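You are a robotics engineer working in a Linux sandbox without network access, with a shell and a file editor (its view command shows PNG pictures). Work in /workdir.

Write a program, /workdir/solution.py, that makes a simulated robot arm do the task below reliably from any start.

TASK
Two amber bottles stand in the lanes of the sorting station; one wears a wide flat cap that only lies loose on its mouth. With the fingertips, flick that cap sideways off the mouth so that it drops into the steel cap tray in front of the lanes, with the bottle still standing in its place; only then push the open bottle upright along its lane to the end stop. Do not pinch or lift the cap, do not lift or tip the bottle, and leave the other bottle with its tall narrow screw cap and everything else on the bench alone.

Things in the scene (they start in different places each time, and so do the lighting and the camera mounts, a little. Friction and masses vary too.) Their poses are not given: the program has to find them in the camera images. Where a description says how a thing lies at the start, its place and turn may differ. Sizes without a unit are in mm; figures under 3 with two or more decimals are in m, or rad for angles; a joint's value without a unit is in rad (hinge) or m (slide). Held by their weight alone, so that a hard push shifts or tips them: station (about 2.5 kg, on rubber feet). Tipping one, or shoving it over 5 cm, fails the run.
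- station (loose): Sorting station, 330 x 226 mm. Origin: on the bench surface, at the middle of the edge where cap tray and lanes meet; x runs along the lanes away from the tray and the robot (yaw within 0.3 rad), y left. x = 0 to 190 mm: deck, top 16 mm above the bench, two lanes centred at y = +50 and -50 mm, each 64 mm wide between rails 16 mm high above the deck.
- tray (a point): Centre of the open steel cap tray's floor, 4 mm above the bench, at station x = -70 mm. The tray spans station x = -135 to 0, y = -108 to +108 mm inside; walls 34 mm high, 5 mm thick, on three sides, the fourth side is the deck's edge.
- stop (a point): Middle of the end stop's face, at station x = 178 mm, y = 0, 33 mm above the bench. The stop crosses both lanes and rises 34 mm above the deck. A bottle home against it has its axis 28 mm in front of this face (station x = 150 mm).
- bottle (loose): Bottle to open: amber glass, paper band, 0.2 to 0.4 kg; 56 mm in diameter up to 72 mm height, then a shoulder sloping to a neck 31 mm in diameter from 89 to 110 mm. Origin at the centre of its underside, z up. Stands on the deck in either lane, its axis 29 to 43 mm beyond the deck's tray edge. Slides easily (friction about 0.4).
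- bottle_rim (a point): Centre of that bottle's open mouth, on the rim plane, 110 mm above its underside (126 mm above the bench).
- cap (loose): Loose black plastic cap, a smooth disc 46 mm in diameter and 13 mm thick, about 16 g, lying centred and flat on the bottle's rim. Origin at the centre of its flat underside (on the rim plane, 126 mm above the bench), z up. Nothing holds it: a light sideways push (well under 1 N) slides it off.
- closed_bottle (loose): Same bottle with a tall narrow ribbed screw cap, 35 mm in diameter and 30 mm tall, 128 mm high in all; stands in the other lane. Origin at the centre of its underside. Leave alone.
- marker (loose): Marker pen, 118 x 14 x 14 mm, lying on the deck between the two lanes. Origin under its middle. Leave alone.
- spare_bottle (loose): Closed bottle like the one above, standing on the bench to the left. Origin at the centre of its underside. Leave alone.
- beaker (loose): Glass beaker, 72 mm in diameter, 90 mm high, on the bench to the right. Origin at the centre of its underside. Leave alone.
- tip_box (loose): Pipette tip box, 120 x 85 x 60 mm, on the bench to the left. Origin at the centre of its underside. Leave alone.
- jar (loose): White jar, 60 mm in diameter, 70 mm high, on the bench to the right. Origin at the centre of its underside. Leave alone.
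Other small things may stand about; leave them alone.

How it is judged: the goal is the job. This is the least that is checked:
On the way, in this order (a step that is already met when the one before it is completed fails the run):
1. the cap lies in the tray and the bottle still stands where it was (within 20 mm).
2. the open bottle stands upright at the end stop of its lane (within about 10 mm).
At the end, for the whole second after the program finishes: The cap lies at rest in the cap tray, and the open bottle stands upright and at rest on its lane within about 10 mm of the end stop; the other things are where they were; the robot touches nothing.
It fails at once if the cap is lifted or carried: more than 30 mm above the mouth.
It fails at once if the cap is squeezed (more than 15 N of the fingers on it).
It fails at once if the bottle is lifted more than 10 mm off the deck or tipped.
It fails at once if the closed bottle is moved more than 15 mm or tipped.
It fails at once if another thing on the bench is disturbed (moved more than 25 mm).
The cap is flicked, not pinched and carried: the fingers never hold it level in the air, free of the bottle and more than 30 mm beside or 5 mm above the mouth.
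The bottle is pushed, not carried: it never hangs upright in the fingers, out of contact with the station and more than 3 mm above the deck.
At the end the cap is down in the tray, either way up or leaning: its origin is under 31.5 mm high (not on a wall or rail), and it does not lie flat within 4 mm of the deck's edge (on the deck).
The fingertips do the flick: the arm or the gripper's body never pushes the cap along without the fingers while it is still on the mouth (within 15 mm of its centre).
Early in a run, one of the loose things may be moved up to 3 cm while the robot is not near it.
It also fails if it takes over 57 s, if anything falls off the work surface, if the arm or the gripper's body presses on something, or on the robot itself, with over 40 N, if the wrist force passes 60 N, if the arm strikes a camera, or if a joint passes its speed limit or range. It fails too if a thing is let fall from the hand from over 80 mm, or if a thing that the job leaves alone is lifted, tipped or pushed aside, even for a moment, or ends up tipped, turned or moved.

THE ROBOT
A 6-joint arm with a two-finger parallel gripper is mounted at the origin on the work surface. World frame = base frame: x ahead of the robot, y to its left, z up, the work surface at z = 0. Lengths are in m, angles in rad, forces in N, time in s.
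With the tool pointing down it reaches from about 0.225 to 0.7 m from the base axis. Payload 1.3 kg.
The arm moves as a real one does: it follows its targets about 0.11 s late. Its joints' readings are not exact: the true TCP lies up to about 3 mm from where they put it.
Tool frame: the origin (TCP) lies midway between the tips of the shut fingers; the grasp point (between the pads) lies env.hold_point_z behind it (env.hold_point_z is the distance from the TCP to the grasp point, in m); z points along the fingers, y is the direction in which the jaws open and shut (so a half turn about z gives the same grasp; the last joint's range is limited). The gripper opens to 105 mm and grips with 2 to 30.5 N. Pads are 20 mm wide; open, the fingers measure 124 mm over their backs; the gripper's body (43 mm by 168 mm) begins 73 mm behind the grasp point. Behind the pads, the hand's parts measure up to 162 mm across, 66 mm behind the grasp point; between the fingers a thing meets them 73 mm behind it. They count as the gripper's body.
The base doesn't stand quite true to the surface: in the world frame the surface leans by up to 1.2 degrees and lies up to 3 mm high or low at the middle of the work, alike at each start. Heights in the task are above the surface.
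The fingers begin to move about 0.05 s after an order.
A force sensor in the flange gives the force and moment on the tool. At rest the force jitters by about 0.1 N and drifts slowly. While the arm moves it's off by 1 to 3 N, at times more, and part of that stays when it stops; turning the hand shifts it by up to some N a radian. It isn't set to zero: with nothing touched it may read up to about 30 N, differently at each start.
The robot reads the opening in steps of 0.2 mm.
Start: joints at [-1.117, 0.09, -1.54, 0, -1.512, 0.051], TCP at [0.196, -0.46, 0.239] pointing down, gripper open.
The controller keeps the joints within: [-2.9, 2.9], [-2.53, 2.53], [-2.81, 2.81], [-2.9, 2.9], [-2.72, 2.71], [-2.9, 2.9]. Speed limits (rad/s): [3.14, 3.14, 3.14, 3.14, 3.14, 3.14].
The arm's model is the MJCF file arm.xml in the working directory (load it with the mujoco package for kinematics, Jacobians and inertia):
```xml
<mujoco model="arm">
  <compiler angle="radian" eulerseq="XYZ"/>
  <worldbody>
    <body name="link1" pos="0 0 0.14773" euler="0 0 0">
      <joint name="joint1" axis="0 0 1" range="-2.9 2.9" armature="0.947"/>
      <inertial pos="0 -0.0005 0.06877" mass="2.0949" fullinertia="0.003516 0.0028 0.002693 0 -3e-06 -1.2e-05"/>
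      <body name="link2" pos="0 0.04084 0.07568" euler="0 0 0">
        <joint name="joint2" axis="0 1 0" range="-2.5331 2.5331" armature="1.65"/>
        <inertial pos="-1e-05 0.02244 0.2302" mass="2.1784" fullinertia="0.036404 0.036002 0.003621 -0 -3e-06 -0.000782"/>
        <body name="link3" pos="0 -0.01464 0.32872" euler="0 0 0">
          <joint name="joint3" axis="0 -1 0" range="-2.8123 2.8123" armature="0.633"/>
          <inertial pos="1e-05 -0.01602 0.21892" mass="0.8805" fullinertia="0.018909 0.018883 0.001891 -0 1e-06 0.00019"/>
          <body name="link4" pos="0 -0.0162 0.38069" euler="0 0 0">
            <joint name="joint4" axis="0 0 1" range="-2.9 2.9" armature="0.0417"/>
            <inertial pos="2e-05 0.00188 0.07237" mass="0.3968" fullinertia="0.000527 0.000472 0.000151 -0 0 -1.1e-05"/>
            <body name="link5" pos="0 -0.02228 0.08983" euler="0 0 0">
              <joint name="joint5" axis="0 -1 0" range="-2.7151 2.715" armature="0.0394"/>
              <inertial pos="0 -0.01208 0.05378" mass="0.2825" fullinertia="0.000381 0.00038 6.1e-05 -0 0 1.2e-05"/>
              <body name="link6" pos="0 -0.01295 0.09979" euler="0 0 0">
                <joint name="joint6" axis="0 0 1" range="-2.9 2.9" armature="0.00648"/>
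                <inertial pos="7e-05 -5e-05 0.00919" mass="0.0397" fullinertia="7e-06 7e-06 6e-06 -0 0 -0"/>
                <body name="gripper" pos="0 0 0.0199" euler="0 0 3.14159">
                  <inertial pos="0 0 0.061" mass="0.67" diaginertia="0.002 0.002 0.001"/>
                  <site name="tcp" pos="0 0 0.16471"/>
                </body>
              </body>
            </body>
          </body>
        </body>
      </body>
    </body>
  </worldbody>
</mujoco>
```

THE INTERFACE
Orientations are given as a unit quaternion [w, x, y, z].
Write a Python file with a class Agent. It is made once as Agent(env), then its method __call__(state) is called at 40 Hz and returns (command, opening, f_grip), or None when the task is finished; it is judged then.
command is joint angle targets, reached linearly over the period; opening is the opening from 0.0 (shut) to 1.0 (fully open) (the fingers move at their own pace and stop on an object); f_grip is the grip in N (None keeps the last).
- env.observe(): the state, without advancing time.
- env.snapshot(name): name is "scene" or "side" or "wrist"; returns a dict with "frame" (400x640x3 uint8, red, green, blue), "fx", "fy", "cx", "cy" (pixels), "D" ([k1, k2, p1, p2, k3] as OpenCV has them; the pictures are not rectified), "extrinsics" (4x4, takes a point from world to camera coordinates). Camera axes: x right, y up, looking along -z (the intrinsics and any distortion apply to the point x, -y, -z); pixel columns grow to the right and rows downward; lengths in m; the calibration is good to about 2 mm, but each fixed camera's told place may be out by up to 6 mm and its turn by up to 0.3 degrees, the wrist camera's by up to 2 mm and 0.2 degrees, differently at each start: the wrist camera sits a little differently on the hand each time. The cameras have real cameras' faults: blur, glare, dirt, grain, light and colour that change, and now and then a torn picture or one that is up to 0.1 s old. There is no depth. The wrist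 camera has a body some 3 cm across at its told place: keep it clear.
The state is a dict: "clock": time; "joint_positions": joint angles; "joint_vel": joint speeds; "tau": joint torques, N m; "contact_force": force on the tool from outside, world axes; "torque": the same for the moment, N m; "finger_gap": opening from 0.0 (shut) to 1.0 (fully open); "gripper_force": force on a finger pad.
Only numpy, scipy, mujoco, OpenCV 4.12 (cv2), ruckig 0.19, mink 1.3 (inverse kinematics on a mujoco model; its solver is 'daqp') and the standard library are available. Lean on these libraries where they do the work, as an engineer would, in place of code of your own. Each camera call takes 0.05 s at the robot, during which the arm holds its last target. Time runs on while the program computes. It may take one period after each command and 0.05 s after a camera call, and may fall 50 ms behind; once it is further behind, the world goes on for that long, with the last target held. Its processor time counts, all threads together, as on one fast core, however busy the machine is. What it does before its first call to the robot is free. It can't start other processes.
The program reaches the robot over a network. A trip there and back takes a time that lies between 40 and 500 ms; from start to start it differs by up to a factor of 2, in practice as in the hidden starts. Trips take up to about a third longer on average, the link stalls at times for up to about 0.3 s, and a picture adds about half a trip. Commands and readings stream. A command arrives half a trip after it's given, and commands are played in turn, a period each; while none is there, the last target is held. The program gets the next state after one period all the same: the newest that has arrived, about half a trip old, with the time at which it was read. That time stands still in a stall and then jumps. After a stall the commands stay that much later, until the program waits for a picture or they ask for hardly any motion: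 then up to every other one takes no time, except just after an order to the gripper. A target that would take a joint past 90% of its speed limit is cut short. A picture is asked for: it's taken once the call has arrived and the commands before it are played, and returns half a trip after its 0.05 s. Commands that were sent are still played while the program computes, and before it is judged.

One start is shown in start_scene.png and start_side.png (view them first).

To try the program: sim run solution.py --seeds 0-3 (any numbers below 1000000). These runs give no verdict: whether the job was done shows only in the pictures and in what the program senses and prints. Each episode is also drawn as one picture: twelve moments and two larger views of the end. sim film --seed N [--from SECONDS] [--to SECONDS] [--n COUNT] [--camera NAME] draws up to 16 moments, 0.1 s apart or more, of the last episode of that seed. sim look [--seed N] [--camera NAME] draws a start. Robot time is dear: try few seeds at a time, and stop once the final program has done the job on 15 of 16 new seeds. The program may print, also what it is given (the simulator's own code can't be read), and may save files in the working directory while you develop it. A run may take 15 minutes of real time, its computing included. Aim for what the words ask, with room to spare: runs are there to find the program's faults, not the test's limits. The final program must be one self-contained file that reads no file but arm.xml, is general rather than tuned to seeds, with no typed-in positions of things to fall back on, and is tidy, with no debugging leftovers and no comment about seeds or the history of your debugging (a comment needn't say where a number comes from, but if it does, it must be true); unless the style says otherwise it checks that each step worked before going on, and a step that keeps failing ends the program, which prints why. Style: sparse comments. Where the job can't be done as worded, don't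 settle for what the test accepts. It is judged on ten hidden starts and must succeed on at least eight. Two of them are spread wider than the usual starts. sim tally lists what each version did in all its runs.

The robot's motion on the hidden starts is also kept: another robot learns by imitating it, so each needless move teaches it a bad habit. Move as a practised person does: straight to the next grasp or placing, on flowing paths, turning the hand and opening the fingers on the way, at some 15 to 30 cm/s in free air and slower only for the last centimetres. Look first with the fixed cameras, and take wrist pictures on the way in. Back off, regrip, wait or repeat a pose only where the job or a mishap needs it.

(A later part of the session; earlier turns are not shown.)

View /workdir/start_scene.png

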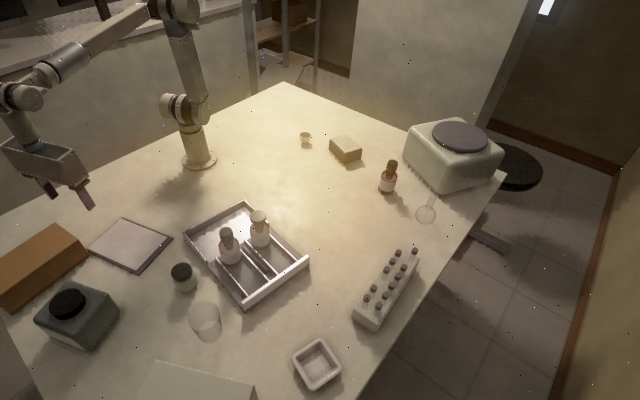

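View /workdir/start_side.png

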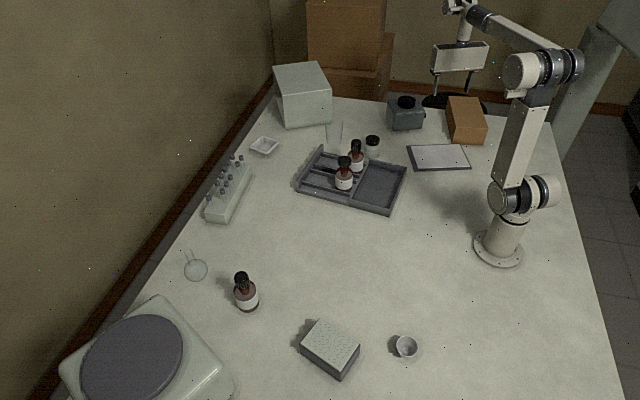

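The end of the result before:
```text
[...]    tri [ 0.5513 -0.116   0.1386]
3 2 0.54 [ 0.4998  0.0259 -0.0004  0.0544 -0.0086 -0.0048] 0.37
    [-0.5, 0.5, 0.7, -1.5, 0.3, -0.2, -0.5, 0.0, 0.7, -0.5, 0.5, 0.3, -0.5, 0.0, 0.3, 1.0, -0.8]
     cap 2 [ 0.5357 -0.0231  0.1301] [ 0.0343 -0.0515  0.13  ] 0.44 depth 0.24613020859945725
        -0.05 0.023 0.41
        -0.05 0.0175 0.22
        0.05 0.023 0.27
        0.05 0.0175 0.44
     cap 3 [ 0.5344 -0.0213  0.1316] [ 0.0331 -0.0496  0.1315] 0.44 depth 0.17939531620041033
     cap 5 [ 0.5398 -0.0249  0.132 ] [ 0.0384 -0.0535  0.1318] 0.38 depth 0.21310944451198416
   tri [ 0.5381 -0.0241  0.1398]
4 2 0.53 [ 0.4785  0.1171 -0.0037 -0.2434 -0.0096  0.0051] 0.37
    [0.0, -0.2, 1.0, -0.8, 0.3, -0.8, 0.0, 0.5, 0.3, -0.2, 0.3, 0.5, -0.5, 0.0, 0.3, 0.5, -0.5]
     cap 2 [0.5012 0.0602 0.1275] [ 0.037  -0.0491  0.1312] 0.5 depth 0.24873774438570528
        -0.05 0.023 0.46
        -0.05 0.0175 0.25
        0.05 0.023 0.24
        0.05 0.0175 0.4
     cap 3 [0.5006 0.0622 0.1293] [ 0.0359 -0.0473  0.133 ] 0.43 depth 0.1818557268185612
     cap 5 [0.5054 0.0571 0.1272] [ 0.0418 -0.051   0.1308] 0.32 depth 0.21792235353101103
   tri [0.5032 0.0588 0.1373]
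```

```bash
cd /workdir; cat > solution.py <<'E'
"""Flick the loose cap off its bottle into the tray, then push the bottle to the end stop.

A station pose is (x, y, z, yaw, pitch, roll) in the world. A hand pose is
(x, y, z, yaw, lean) in the station's frame. Units are m, rad, s and N.
"""
import cv2
import mink
import mujoco
import numpy as np
import ruckig
from scipy.interpolate import BPoly
from scipy.optimize import minimize
from scipy.spatial.transform import Rotation

cv2.setNumThreads(1)

DT = 0.025
JOINT_SPEED = 0.8 * 3.14
GRIP = 10.0
TRIES = 3

LANES = (-0.05, 0.05)
DECK_Z, SHOULDER_Z, RIM_Z = 0.016, 0.088, 0.126
BOTTLE_R, NECK_R, CAP_R = 0.028, 0.0155, 0.023
HOME_X = 0.150
FLAT_CAP = (0.0224, 0.013, 0.139)  # outline radius, thickness, top
SCREW_CAP = (0.0172, 0.030, 0.144)

FINGER = 0.0085  # from the TCP to the back of a shut finger
LOOK = (0.10, 0.0, 0.23, 0.0, 0.0)
FLICK_Z, FLICK_SPEED, RUN_UP = RIM_Z + 0.0055, 0.52, 0.045
PUSH_Z, PUSH_LEAN, PUSH_FORCE = 0.042, 0.44, 15.0


def mirrored(*edges):
    return [(x0, s * y0, x1, s * y1, z, s * sign) for x0, y0, x1, y1, z, sign in edges for s in (1, -1)]


# Station edges: (x0, y0, x1, y1, z, sign of the brightness step across it, or 0 for either).
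COARSE_EDGES = [
    (-.140, -.113, -.140, .113, .002, 0), (.190, -.113, .190, .113, .002, 0),
    (0, -.108, 0, .108, .016, 0), (-.1375, -.110, -.1375, .110, .033, 0),
    (.178, -.113, .178, .113, .050, 0), (.190, -.113, .190, .113, .050, 0),
] + mirrored(
    (-.140, .113, .190, .113, .002, 0), (0, .113, .178, .113, .016, 0),
    (-.1375, .1105, 0, .1105, .033, 0), (.06, .0845, .178, .0845, .033, 0), (.06, .0155, .178, .0155, .033, 0))
FINE_EDGES = [
    (-.140, -.110, -.140, .110, .034, 0), (-.135, -.105, -.135, .105, .034, 0), (0, -.105, 0, .105, .016, 0),
    (.178, -.110, .178, .110, .050, 0), (.190, -.110, .190, .110, .050, 0),
] + mirrored(
    (-.135, .108, 0, .108, .034, 0), (-.135, .113, 0, .113, .034, 0),
    (.07, .013, .175, .013, .032, 1), (.07, .018, .175, .018, .032, -1),
    (.07, .082, .175, .082, .032, 1), (.07, .087, .175, .087, .032, -1))

ANGLES = np.linspace(0, 2 * np.pi, 48, endpoint=False)
RING = np.c_[np.cos(ANGLES), np.sin(ANGLES), np.zeros_like(ANGLES)]


class Failure(Exception):
    pass


def turn(station):
    return Rotation.from_euler("ZYX", station[3:]).as_matrix()


def to_world(station, points):
    return np.asarray(points) @ turn(station).T + station[:3]


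def to_station(station, points):
    return (points - station[:3]) @ turn(station)


def grid(xs, ys, z):
    return np.stack(np.meshgrid(xs, ys, [z]), -1)[:, :, 0]


def saturate(step):
    return step / (np.abs(step) + 0.3)


def climb(score, start, steps):
    n = len(start)
    simplex = np.vstack([np.zeros(n), np.eye(n)])
    best = minimize(lambda d: -score(start + d * steps), np.zeros(n), method="Nelder-Mead",
                    options=dict(initial_simplex=simplex, xatol=0.05, fatol=1e-3))
    return start + best.x * steps, -best.fun


class View:
    """A picture in log brightness, so that contrasts do not depend on the exposure."""

    def __init__(self, shot):
        self.R, self.t = shot["extrinsics"][:3, :3], shot["extrinsics"][:3, 3]
        self.eye = -self.R.T @ self.t
        self.focal = np.array([shot["fx"], shot["fy"]])
        self.centre = np.array([shot["cx"], shot["cy"]])
        self.distortion = shot["D"]
        frame, median = shot["frame"], cv2.medianBlur(shot["frame"], 3)
        rgb = np.where(cv2.absdiff(frame, median) > 60, median, frame).astype(np.float32)
        self.colour = cv2.GaussianBlur(np.log(rgb + 0.15 * rgb.mean() + 1), (0, 0), 0.7)
        self.gray = cv2.cvtColor(self.colour, cv2.COLOR_RGB2GRAY)

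    def project(self, points):
        p = points @ self.R.T + self.t
        x, y = -p[..., 0] / p[..., 2], p[..., 1] / p[..., 2]
        k1, k2, p1, p2, k3 = self.distortion
        r = np.minimum(x * x + y * y, 1.6)
        gain = 1 + r * (k1 + r * (k2 + r * k3))
        return np.stack([x * gain + 2 * p1 * x * y + p2 * (r + 2 * x * x),
                         y * gain + 2 * p2 * x * y + p1 * (r + 2 * y * y)], -1) * self.focal + self.centre

    def sample(self, image, points):
        pixels = self.project(points).astype(np.float32)
        return cv2.remap(image, pixels, None, cv2.INTER_LINEAR, borderMode=cv2.BORDER_REPLICATE)


def search_station(views, centre, reach, yaws, cell):
    """Correlate the station's edges with the edge directions of the views, rectified at each edge height."""
    half = int(0.235 / cell)
    axis = np.arange(-half - int(reach / cell), half + int(reach / cell) + 1) * cell
    xs, ys = centre[0] + axis, centre[1] + axis
    fields = {}
    for z in {edge[4] for edge in COARSE_EDGES}:
        field = 0
        for view in views:
            flat = view.sample(view.gray, grid(xs, ys, z))
            slope = (cv2.Scharr(flat, -1, 1, 0) + 1j * cv2.Scharr(flat, -1, 0, 1)) / 32
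            field = field + slope ** 2 / (np.abs(slope) ** 2 + 0.04 ** 2) / len(views)
        fields[z] = [cv2.GaussianBlur(part.astype(np.float32), (0, 0), 0.8) for part in (field.real, field.imag)]
    found = []
    for yaw in map(float, yaws):
        spin = Rotation.from_euler("z", yaw).as_matrix()[:2, :2]
        kernels = {z: np.zeros((2 * half + 1, 2 * half + 1), np.float32) for z in fields}
        for x0, y0, x1, y1, z, _ in COARSE_EDGES:
            a, b = np.rint(16 * (np.array([[x0, y0], [x1, y1]]) @ spin.T / cell + half)).astype(int)
            cv2.line(kernels[z], a, b, 1 if x0 == x1 else -1, shift=4)
        match = sum(cv2.matchTemplate(cv2.addWeighted(u, np.cos(2 * yaw), v, np.sin(2 * yaw), 0), kernels[z], cv2.TM_CCORR)
                    for z, (u, v) in fields.items())
        _, score, _, (i, j) = cv2.minMaxLoc(match / sum(np.abs(k).sum() for k in kernels.values()))
        found.append((np.array([xs[i + half], ys[j + half], 0, yaw, 0, 0]), score))
    return max(found, key=lambda item: item[1])


def fit_station(view, station):
    points, normals, signs = [], [], []
    for x0, y0, x1, y1, z, sign in FINE_EDGES:
        n = int(np.hypot(x1 - x0, y1 - y0) / 0.005)
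        points += list(np.linspace([x0, y0, z], [x1, y1, z], n))
        normals += [[1, 0, 0] if x0 == x1 else [0, 1, 0]] * n
        signs += [sign] * n
    points, normals, signs = np.array(points), np.array(normals), np.array(signs)
    for blur, width in ((1.8, 0.0015), (0.3, 0.0007)):
        image = cv2.GaussianBlur(view.gray, (0, 0), blur)
        probes = np.stack([points - width * normals, points + width * normals])

        def score(pose):
            before, after = view.sample(image, to_world(pose, probes))
            step = saturate(after - before)
            return np.where(signs == 0, np.abs(step), step * signs).mean()

        station, quality = climb(score, station, np.array([1, 1, 2, 8, 12, 12]) * 1e-3)
    return station, quality


def find_cap(view, station, lane, shape):
    """Best place on a lane's bottle for the dark outline of a cap of this shape."""
    radius, thickness, top = shape
    centres = grid(np.arange(0.015, 0.085, 0.001), lane + np.arange(-0.007, 0.0071, 0.001), top).reshape(-1, 1, 3)
    near_side = ((to_station(station, view.eye) - centres) * RING).sum(-1, keepdims=True) > radius
    outline = centres + radius * RING - near_side * [0, 0, thickness]
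    inside, outside = (view.sample(view.gray, to_world(station, outline + w * RING)) for w in (-0.001, 0.001))
    scores = saturate(outside - inside).mean(1)
    return centres[scores.argmax(), 0, :2], scores.max()


def find_open_bottle(view, station, lane):
    """Best place along a lane for the circles of an upright bottle's mouth and shoulder."""
    centres = grid(np.arange(0.015, 0.16, 0.001), lane + np.arange(-0.007, 0.0071, 0.001), 0).reshape(-1, 1, 3)
    scores = 0
    for radius, z in ((NECK_R, RIM_Z), (BOTTLE_R, SHOULDER_Z)):
        inside, outside = (view.sample(view.colour, to_world(station, centres + [0, 0, z] + (radius + w) * RING))
                           for w in (-0.0012, 0.0008))
        scores = scores + saturate(np.abs(outside - inside).max(-1)).mean(1) / 2
    return centres[scores.argmax(), 0, :2], scores.max()


def find_cap_in_tray(view, station):
    return np.zeros(2), 1.0


class Arm:
    def __init__(self):
        self.configuration = mink.Configuration(mujoco.MjModel.from_xml_path("arm.xml"))
        self.task = mink.FrameTask("tcp", "site", position_cost=1.0, orientation_cost=0.3)

    # Fingers down, jaws along x, wrist camera on the right.
    DOWN = np.array([[0, -1, 0], [-1, 0, 0], [0, 0, -1.0]])

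    def hand_pose(self, station, joints):
        self.configuration.update(joints)
        tcp = self.configuration.get_transform_frame_to_world("tcp", "site")
        yaw, pitch, _ = Rotation.from_matrix(turn(station).T @ tcp.rotation().as_matrix() @ self.DOWN).as_euler("ZYX")
        return np.r_[to_station(station, tcp.translation()), yaw, -pitch]

    def joints(self, station, pose, near, iterations=3):
        rotation = turn(station) @ Rotation.from_euler("ZY", [pose[3], -pose[4]]).as_matrix() @ self.DOWN
        self.task.set_target(mink.SE3.from_rotation_and_translation(mink.SO3.from_matrix(rotation), to_world(station, pose[:3])))
        self.configuration.update(near)
        for _ in range(iterations):
            step = mink.solve_ik(self.configuration, [self.task], 1.0, "daqp", damping=1e-5)
            self.configuration.integrate_inplace(step, 1.0)
        return self.configuration.q.copy()


def straight(start, goal, speed=0.3):
    length = max(np.linalg.norm(goal[:3] - start[:3]), 0.2 * np.abs(goal[3:] - start[3:]).max(), 1e-4)
    request, profile = ruckig.InputParameter(1), ruckig.Trajectory(1)
    request.current_position, request.target_position = [0.0], [length]
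    request.max_velocity, request.max_acceleration, request.max_jerk = [speed], [0.9], [5.0]
    ruckig.Ruckig(1).calculate(request, profile)
    times = np.linspace(0, profile.duration, int(profile.duration / DT) + 2)[1:]
    return [start + (goal - start) * profile.at_time(t)[0][0] / length for t in times]


def curve(start, *legs):
    """Smooth path from rest through legs of (duration, pose, velocity)."""
    times = np.cumsum([0] + [leg[0] for leg in legs])
    knots = [(start, 0)] + [leg[1:] for leg in legs]
    spline = BPoly.from_derivatives(times, [[np.array(p), np.zeros(5) + v, np.zeros(5)] for p, v in knots])
    return spline(np.minimum(np.arange(DT, times[-1] + DT, DT), times[-1]))


def along(x=0.0, z=0.0, lean=0.0):
    return np.array([x, 0, z, 0, lean])


class Agent:
    def __init__(self, env):
        self.env = env
        self.arm = Arm()
        self.script = self.run()
        self.state = self.target = self.station = None

    def __call__(self, state):
        self.state = state
        if self.target is None:
            self.target = np.array(state["joint_positions"])
        try:
            next(self.script)
        except StopIteration:
            return None
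        except Failure as reason:
            print(f"Stopped: {reason}")
            return None
        return self.target, 0.0, GRIP

    def run(self):
        self.survey()
        bottle = yield from self.approach()
        bottle = yield from self.uncap(bottle)
        yield from self.send_home(bottle)

    @property
    def pose(self):
        return self.arm.hand_pose(self.station, self.target)

    def follow(self, path):
        for pose in path:
            step = self.arm.joints(self.station, pose, self.target) - self.target
            parts = max(1, int(np.ceil(np.abs(step).max() / (0.88 * 3.14 * DT))))
            for _ in range(parts):
                self.target = self.target + step / parts
                yield

    def hold(self, seconds):
        for _ in range(round(seconds / DT)):
            yield

    def look(self, camera):
        return View(self.env.snapshot(camera))

    def survey(self):
        for _ in range(TRIES):
            views = [self.look("scene"), self.look("side")]
            self.station, quality = search_station(views, (0.5, 0), 0.24, np.arange(-0.48, 0.49, 0.04), 0.004)
            if quality > 0.25:
                return
        raise Failure("the fixed cameras do not show the station")

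    def approach(self):
        """Hover over the lanes and measure the station and the loose cap with the wrist camera."""
        yield from self.follow(straight(self.pose, np.array(LOOK)))
        for _ in range(TRIES):
            yield from self.hold(0.15)
            view = self.look("wrist")
            rough, _ = search_station([view], self.station, 0.05, self.station[3] + np.arange(-0.12, 0.121, 0.03), 0.003)
            station, quality = fit_station(view, rough)
            flat = [find_cap(view, station, lane, FLAT_CAP) for lane in LANES]
            screw = [find_cap(view, station, lane, SCREW_CAP) for lane in LANES]
            votes = [flat[i][1] + screw[1 - i][1] for i in (0, 1)]
            cap, contrast = flat[np.argmax(votes)]
            if quality > 0.2 and contrast > 0.15 and abs(votes[0] - votes[1]) > 0.06:
                self.station = station
                return cap
        raise Failure("the wrist camera does not show the station and the loose cap clearly")

    def flick(self, cap, height):
        """Swing the back of the shut fingers through the cap, just above the rim, toward the tray."""
        contact = np.array([cap[0] + CAP_R + FINGER, cap[1], height, 0, 0])
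        q = self.arm.joints(self.station, contact, self.target, 8)
        rates = (self.arm.joints(self.station, contact + along(0.01), q) - q) / 0.01
        speed = min(FLICK_SPEED, JOINT_SPEED / np.abs(rates).max())
        carry, brake = 0.02, 0.07
        yield from self.follow(straight(self.pose, contact + along(RUN_UP)))
        yield from self.follow(curve(
            contact + along(RUN_UP),
            (2 * (RUN_UP - 0.01) / speed, contact + along(0.01), along(-speed)),
            ((carry + 0.01) / speed, contact - along(carry), along(-speed)),
            (2 * brake / speed, contact - along(carry + brake), 0)))

    def uncap(self, cap):
        yield from self.flick(cap, FLICK_Z)
        yield from self.hold(0.3)
        view = self.look("wrist")
        self.look("side"), self.look("scene")
        return cap

    def push(self, bottle):
        """Drop in behind the bottle, leaning the hand clear of its neck, and push it low down."""
        reach = BOTTLE_R + FINGER * np.cos(PUSH_LEAN)
        lane = LANES[int(bottle[1] > 0)]
        contact = np.array([bottle[0] - reach, bottle[1], PUSH_Z, 0, PUSH_LEAN])
        home = np.array([HOME_X - reach, lane, PUSH_Z, 0, PUSH_LEAN])
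        yield from self.follow(curve(
            self.pose,
            (0.6, contact + along(-0.02, 0.018, -0.05), along(0.0, -0.11, 0.35)),
            (0.42, contact + along(-0.003), along(0.05)),
            (0.25, contact + along(0.011), along(0.07)),
            ((home[0] - contact[0] - 0.021) / 0.11, home - along(0.01), along(0.04)),
            (0.5, home, 0)))

    def send_home(self, bottle):
        yield from self.push(bottle)
        yield from self.hold(0.1)
        home = self.pose
        yield from self.follow(curve(
            home,
            (0.35, home + along(-0.018, 0.012), along(-0.06, 0.12)),
            (0.65, home + along(-0.035, 0.11, -0.25), 0)))
        yield from self.hold(0.15)
        self.look("wrist")
E
cat > dev/hook.py <<'E'

import pickle as _pk, os as _os
class _Env:
    def __init__(s, env, a): s.env=env; s.a=a; s.out=[]; s.hold_point_z=env.hold_point_z
    def observe(s): return s.env.observe()
    def snapshot(s, n):
        d=s.env.snapshot(n); s.out.append((n,d,len(s.a.log),None if s.a.station is None else s.a.station.copy())); return d
_A=Agent
class Agent(_A):
    def __init__(s, env):
        s.log=[]; s.e=_Env(env,s); super().__init__(s.e)
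    def __call__(s, st):
        r=super().__call__(st)
        s.log.append((st,s.target.copy()))
        if r is None:
            n='data/run_%03d.pkl'%len(_os.listdir('data')); print(n,s.station.round(4))
            _pk.dump((s.station,s.e.out,s.log),open(n,'wb'))
        return r
E
cat > dev/g.py <<'E'
import sys;sys.path.insert(0,'.')
from solution import *
import pickle,time
np.set_printoptions(precision=4,suppress=True,linewidth=150)
class Env:
    def __init__(s,out): s.out=out
    def snapshot(s,n): return next(d for m,d,_ in s.out if m==n)
for i in range(1,5):
    S,out,log=pickle.load(open(f'data/col_{i}.pkl','rb'))
    a=Agent(Env(out));q=[];ts=[]
    while True:
        t=time.time();r=a(log[0][0]);ts.append(time.time()-t)
        if r is None:break
        q.append(r[0])
    q=np.array(q);print(a.station,len(q)*DT,abs(np.diff(q,axis=0)).max(0)/DT,np.sort(ts)[-5:]);print(q.min(0),q.max(0))
    v=View(out[2][1]);print([find_cap(v,a.station,l,s) for l in LANES for s in (FLAT_CAP,SCREW_CAP)])
P=np.array([a.arm.hand_pose(a.station,x) for x in q])
for k in range(105,len(P)-1,2):print(k,P[k],np.linalg.norm(P[k+1,:3]-P[k,:3]).round(5)/DT)
E
python dev/g.py
```

```text
[ 0.5079  0.0354 -0.0016  0.2733 -0.0111 -0.0014] 8.450000000000001 [0.683  1.5042 1.9514 0.5524 1.5324 0.7386] [0.0011 0.0021 0.0081 0.068  0.114 ]
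[-1.1174 -0.0984 -2.1387 -0.0014 -1.5533  0.0506] [ 0.1406  0.5224 -1.1615  0.2583 -0.5994  1.4315]
[(array([ 0.036, -0.052]), np.float32(0.63906723)), (array([ 0.034, -0.056]), np.float32(0.29565713)), (array([0.031, 0.046]), np.float32(0.2788428)), (array([0.035, 0.048]), np.float32(0.40821823))]
[ 0.5317 -0.0592 -0.0005 -0.2417 -0.01    0.0012] 8.225 [0.6253 1.5733 2.0658 0.1962 1.6484 0.9538] [0.001  0.0027 0.0082 0.0632 0.104 ]
[-1.1174 -0.0432 -2.1703 -0.0929 -1.5928  0.0507] [-0.0853  0.5543 -1.0009  0.0011 -0.5459  1.7531]
[(array([ 0.033, -0.05 ]), np.float32(0.43852472)), (array([ 0.032, -0.054]), np.float32(0.23251493)), (array([0.033, 0.046]), np.float32(0.20675807)), (array([0.037, 0.049]), np.float32(0.324846))]
[ 0.4998  0.0258 -0.0005  0.0549 -0.0084 -0.005 ] 8.35 [0.676  1.5359 1.943  0.1942 1.6003 0.8478] [0.001  0.0025 0.0079 0.0588 0.0995]
[-1.1174 -0.1189 -2.2294 -0.005  -1.5472  0.0506] [ 0.091   0.4775 -1.1889  0.0513 -0.5571  1.6219]
[(array([ 0.036, -0.052]), np.float32(0.51694804)), (array([ 0.035, -0.057]), np.float32(0.22213173)), (array([0.027, 0.046]), np.float32(0.2798719)), (array([0.032, 0.048]), np.float32(0.48619398))]
[ 0.4785  0.1171 -0.0039 -0.243  -0.008   0.0043] 8.475 [0.7089 1.434  1.72   0.9032 1.4297 0.9937] [0.001  0.0022 0.0076 0.0579 0.0986]
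[-1.1174 -0.1728 -2.3166 -0.4173 -1.5312  0.0506] [ 0.3561  0.3707 -1.2677  0.0039 -0.5959  2.462 ]
[(array([ 0.038, -0.05 ]), np.float32(0.5936009)), (array([ 0.037, -0.055]), np.float32(0.25389025)), (array([0.033, 0.046]), np.float32(0.24102013)), (array([0.037, 0.049]), np.float32(0.43451154))]
105 [ 0.0982  0.0021  0.2331  0.0045 -0.008 ] 0.030799999999999998
107 [ 0.0986  0.0032  0.2331  0.0033 -0.008 ] 0.0096
109 [ 0.0987  0.0035  0.2331  0.003  -0.008 ] 0.0004
111 [ 0.0987  0.0036  0.2331  0.003  -0.008 ] 0.0
113 [ 0.0987  0.0036  0.2331  0.003  -0.008 ] 0.0
115 [ 0.0987  0.0036  0.2331  0.003  -0.008 ] 0.0
117 [ 0.0987  0.0035  0.2331  0.003  -0.008 ] 0.0036
119 [ 0.0988  0.0034  0.2328  0.003  -0.008 ] 0.018799999999999997
121 [ 0.0989  0.0028  0.2317  0.003  -0.0079] 0.0468
123 [ 0.0993  0.0015  0.2292  0.0029 -0.0077] 0.08639999999999999
125 [ 0.1    -0.0007  0.225   0.0028 -0.0074] 0.1308
127 [ 0.1009 -0.004   0.2187  0.0026 -0.0069] 0.1752
129 [ 0.1022 -0.0083  0.2106  0.0023 -0.0062] 0.212
131 [ 0.1037 -0.0133  0.201   0.0021 -0.0055] 0.23679999999999998
133 [ 0.1053 -0.0189  0.1905  0.0018 -0.0046] 0.2488
135 [ 0.107  -0.0247  0.1795  0.0014 -0.0038] 0.2488
137 [ 0.1087 -0.0304  0.1687  0.0011 -0.0029] 0.23679999999999998
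139 [ 0.1103 -0.0357  0.1586  0.0008 -0.0021] 0.212
141 [ 0.1117 -0.0404  0.1497  0.0005 -0.0014] 0.1752
143 [ 0.1128 -0.0442  0.1425  0.0003 -0.0009] 0.1308
145 [ 0.1136 -0.047   0.1372  0.0002 -0.0005] 0.08639999999999999
147 [ 0.1141 -0.0487  0.1339  0.0001 -0.0002] 0.0468
149 [ 0.1144 -0.0496  0.1322  0.     -0.0001] 0.018799999999999997
151 [ 0.1145 -0.05    0.1316  0.     -0.    ] 0.0036
153 [ 0.1145 -0.05    0.1315 -0.     -0.    ] 0.016399999999999998
155 [ 0.1116 -0.05    0.1315  0.      0.    ] 0.2324
157 [ 0.0965 -0.05    0.1315  0.      0.    ] 0.4796
159 [ 0.0715 -0.05    0.1315  0.      0.    ] 0.5199999999999999
161 [ 0.0455 -0.05    0.1315  0.      0.    ] 0.5107999999999999
163 [ 0.0207 -0.05    0.1315  0.      0.    ] 0.432
165 [ 0.0007 -0.05    0.1315  0.      0.    ] 0.3016
167 [-0.0126 -0.05    0.1315  0.      0.    ] 0.15959999999999996
169 [-0.019  -0.05    0.1315  0.      0.    ] 0.046
171 [-0.0205 -0.05    0.1315  0.     -0.    ] 0.0004
173 [-0.0205 -0.05    0.1315  0.     -0.    ] 0.0
175 [-0.0205 -0.05    0.1315  0.     -0.    ] 0.0
177 [-0.0205 -0.05    0.1315  0.     -0.    ] 0.0
179 [-0.0205 -0.05    0.1315  0.     -0.    ] 0.0
181 [-0.0205 -0.05    0.1315  0.     -0.    ] 0.0
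183 [-0.0205 -0.05    0.1315  0.     -0.    ] 0.0
185 [-0.0205 -0.05    0.1315  0.      0.0002] 0.008
187 [-0.0205 -0.05    0.1308  0.      0.005 ] 0.036399999999999995
189 [-0.0203 -0.05    0.1285  0.      0.0201] 0.07479999999999999
191 [-0.0201 -0.05    0.1242  0.      0.0478] 0.1144
193 [-0.0197 -0.05    0.1181  0.      0.0874] 0.1484
195 [-0.0193 -0.05    0.1103  0.      0.1359] 0.1716
197 [-0.0189 -0.05    0.1016  0.      0.189 ] 0.182
199 [-0.0185 -0.05    0.0925  0.      0.2418] 0.17919999999999997
201 [-0.0181 -0.05    0.0837  0.      0.2898] 0.16519999999999999
203 [-0.0179 -0.05    0.0757  0.      0.3296] 0.1444
205 [-0.0177 -0.05    0.0687  0.      0.3596] 0.12359999999999999
207 [-0.0177 -0.05    0.0628  0.      0.3811] 0.1108
209 [-0.0177 -0.05    0.0573  0.      0.3987] 0.10519999999999999
211 [-0.0173 -0.05    0.0522  0.      0.4145] 0.08959999999999999
213 [-0.0162 -0.05    0.0481  0.      0.4267] 0.0736
215 [-0.0142 -0.05    0.0452  0.      0.4347] 0.0644
217 [-0.0116 -0.05    0.0433  0.      0.4389] 0.06199999999999999
219 [-0.0087 -0.05    0.0424 -0.      0.4403] 0.0604
221 [-0.0057 -0.05    0.0421 -0.      0.4404] 0.0564
223 [-0.003  -0.05    0.042  -0.      0.4401] 0.05159999999999999
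225 [-0.0004 -0.05    0.042  -0.      0.44  ] 0.0496
227 [ 0.002 -0.05   0.042 -0.     0.44 ] 0.048799999999999996
229 [ 0.0045 -0.05    0.042  -0.      0.44  ] 0.05159999999999999
231 [ 0.0072 -0.05    0.042  -0.      0.44  ] 0.059199999999999996
233 [ 0.0102 -0.05    0.042  -0.      0.44  ] 0.0676
235 [ 0.0137 -0.05    0.042  -0.      0.44  ] 0.0708
237 [ 0.0173 -0.05    0.042  -0.      0.44  ] 0.0788
239 [ 0.0214 -0.05    0.042  -0.      0.44  ] 0.0928
241 [ 0.0262 -0.05    0.042  -0.      0.44  ] 0.10999999999999999
243 [ 0.0319 -0.05    0.042  -0.      0.44  ] 0.1268
245 [ 0.0385 -0.05    0.042  -0.      0.44  ] 0.1416
247 [ 0.0457 -0.05    0.042  -0.      0.44  ] 0.15239999999999998
249 [ 0.0534 -0.05    0.042  -0.      0.44  ] 0.158
251 [ 0.0613 -0.05    0.042  -0.      0.44  ] 0.158
253 [ 0.0692 -0.05    0.042  -0.      0.44  ] 0.15159999999999998
255 [ 0.0766 -0.05    0.042  -0.      0.44  ] 0.13999999999999999
257 [ 0.0834 -0.05    0.042  -0.      0.44  ] 0.12359999999999999
259 [ 0.0894 -0.05    0.042  -0.      0.44  ] 0.104
261 [ 0.0943 -0.05    0.042  -0.      0.44  ] 0.08319999999999998
263 [ 0.0982 -0.05    0.042  -0.      0.44  ] 0.06319999999999999
265 [ 0.1011 -0.05    0.042  -0.      0.44  ] 0.047999999999999994
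267 [ 0.1034 -0.05    0.042  -0.      0.44  ] 0.0404
269 [ 0.1054 -0.05    0.042  -0.      0.44  ] 0.0392
271 [ 0.1073 -0.05    0.042  -0.      0.44  ] 0.036399999999999995
273 [ 0.1091 -0.05    0.042  -0.      0.44  ] 0.0324
275 [ 0.1107 -0.05    0.042  -0.      0.44  ] 0.027200000000000002
277 [ 0.112 -0.05   0.042 -0.     0.44 ] 0.021199999999999997
279 [ 0.1129 -0.05    0.042  -0.      0.44  ] 0.0152
281 [ 0.1136 -0.05    0.042  -0.      0.44  ] 0.0096
283 [ 0.1141 -0.05    0.042  -0.      0.44  ] 0.0048
285 [ 0.1143 -0.05    0.042  -0.      0.44  ] 0.0016
287 [ 0.1143 -0.05    0.042  -0.      0.44  ] 0.0
289 [ 0.1143 -0.05    0.042  -0.      0.44  ] 0.0
291 [ 0.1143 -0.05    0.042  -0.      0.44  ] 0.0
293 [ 0.1143 -0.05    0.042   0.      0.44  ] 0.0088
295 [ 0.1136 -0.05    0.0417 -0.      0.44  ] 0.0332
297 [ 0.1117 -0.05    0.0414  0.      0.44  ] 0.0572
299 [ 0.1086 -0.05    0.0414  0.      0.44  ] 0.07519999999999999
301 [ 0.1049 -0.05    0.0428 -0.      0.44  ] 0.09319999999999999
303 [ 0.1011 -0.05    0.046  -0.      0.44  ] 0.11560000000000001
305 [ 0.0978 -0.05    0.051   0.      0.44  ] 0.1328
307 [ 0.0948 -0.05    0.057   0.      0.4399] 0.13999999999999999
309 [ 0.0919 -0.05    0.0636  0.      0.4368] 0.1608
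311 [ 0.0892 -0.05    0.0716  0.      0.427 ] 0.18839999999999998
313 [ 0.0868 -0.05    0.081   0.      0.4088] 0.2148
315 [ 0.0847 -0.05    0.0918  0.      0.3827] 0.23279999999999998
317 [ 0.083  -0.05    0.1035  0.      0.3505] 0.23759999999999998
319 [ 0.0817 -0.05    0.1152  0.      0.315 ] 0.22719999999999999
321 [ 0.0807 -0.05    0.1262  0.      0.2795] 0.2012
323 [ 0.0801 -0.05    0.1358  0.      0.2473] 0.16199999999999998
325 [ 0.0797 -0.05    0.1433  0.      0.2212] 0.1144
327 [ 0.0794 -0.05    0.1484  0.      0.203 ] 0.06559999999999999
329 [ 0.0793 -0.05    0.1511  0.      0.1932] 0.023999999999999997
331 [ 0.0793 -0.05    0.152  -0.      0.1901] 0.0016
333 [ 0.0793 -0.05    0.152  -0.      0.19  ] 0.0
335 [ 0.0793 -0.05    0.152  -0.      0.19  ] 0.0
337 [ 0.0793 -0.05    0.152  -0.      0.19  ] 0.0
```

```bash
cd /workdir; cat solution.py dev/hook.py > dev/logged.py; sim run dev/logged.py --seeds 5-6
```

```text
seed 5: stopped at 9.52 s: the arm or the gripper's body pressed on something with over 40 N (gripper body/arm wrist3 on bottle_c6) (9.52 s, 0.07 s of it while the program computed)
  peaks (forces smoothed over 0.04 s; joint_speed as a share of its limit): {'wrist_N': 43.45, 'joint_speed': 0.54}
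seed 6: ran (12.07 s, 0.05 s of it while the program computed)
  peaks (forces smoothed over 0.04 s; joint_speed as a share of its limit): {'wrist_N': 2.31, 'joint_speed': 0.59}
  printed:
    data/run_005.pkl [ 0.5322  0.0425 -0.     -0.0701 -0.0117  0.0033]
seed 5 drawn, picture: /workdir/pics/film_7_5.png
seed 6 drawn, picture: /workdir/pics/film_7_6.png
2 run
```

View /workdir/pics/film_7_5.png

View /workdir/pics/film_7_6.png

```bash
cd /workdir; sim film --seed 5 --from 8 --to 9.5 --n 16 --camera side;  sim film --seed 5 --from 8 --to 9.5 --n 16 --camera wrist
```

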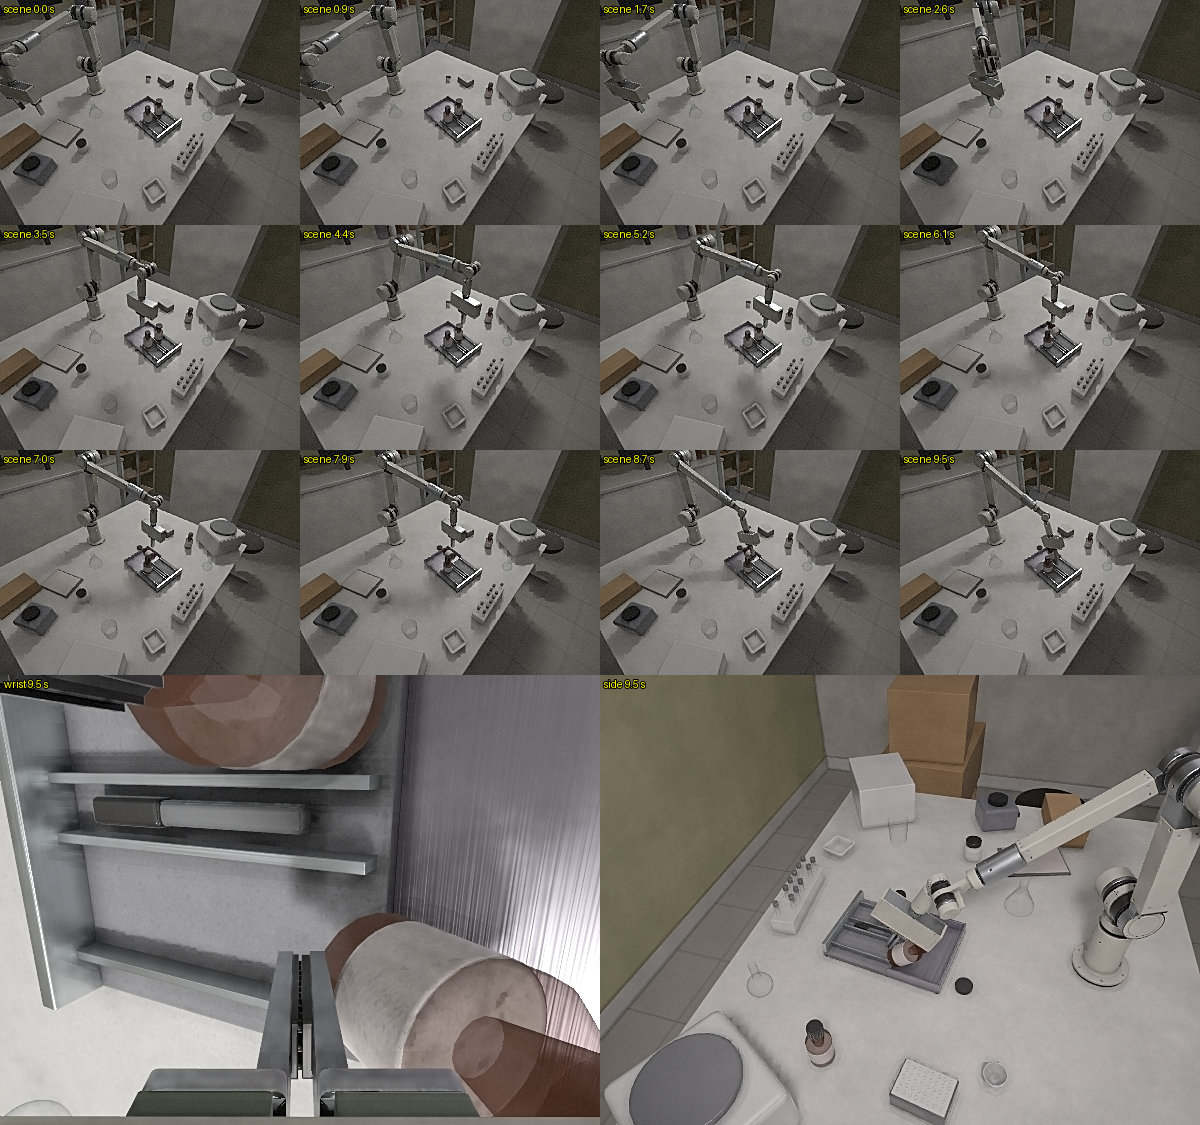

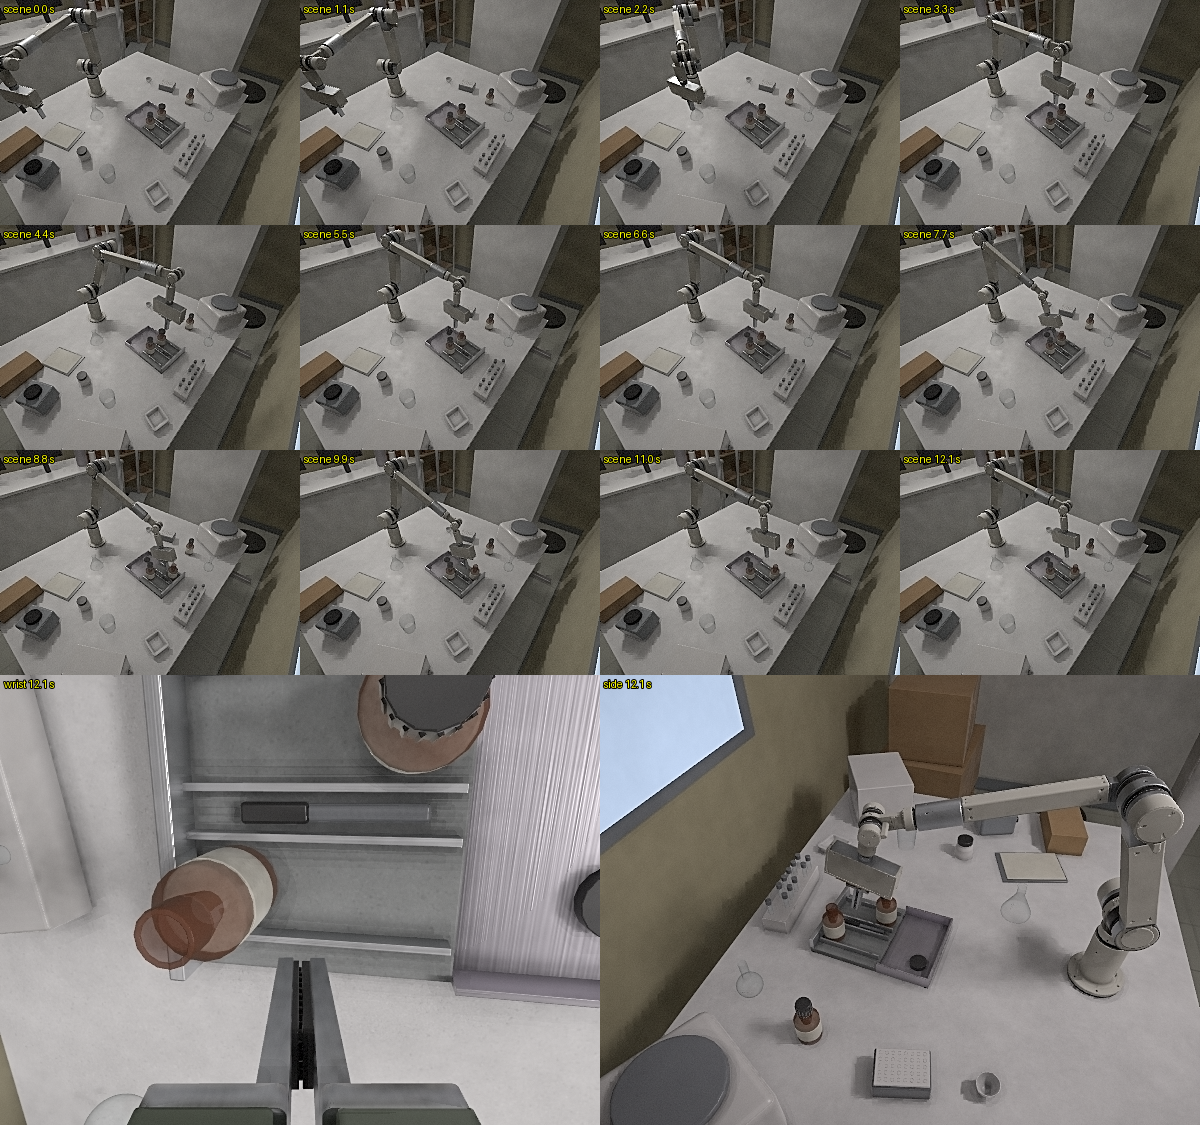

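```text
picture: /workdir/pics/part_0_5.png
picture: /workdir/pics/part_1_5.png
```

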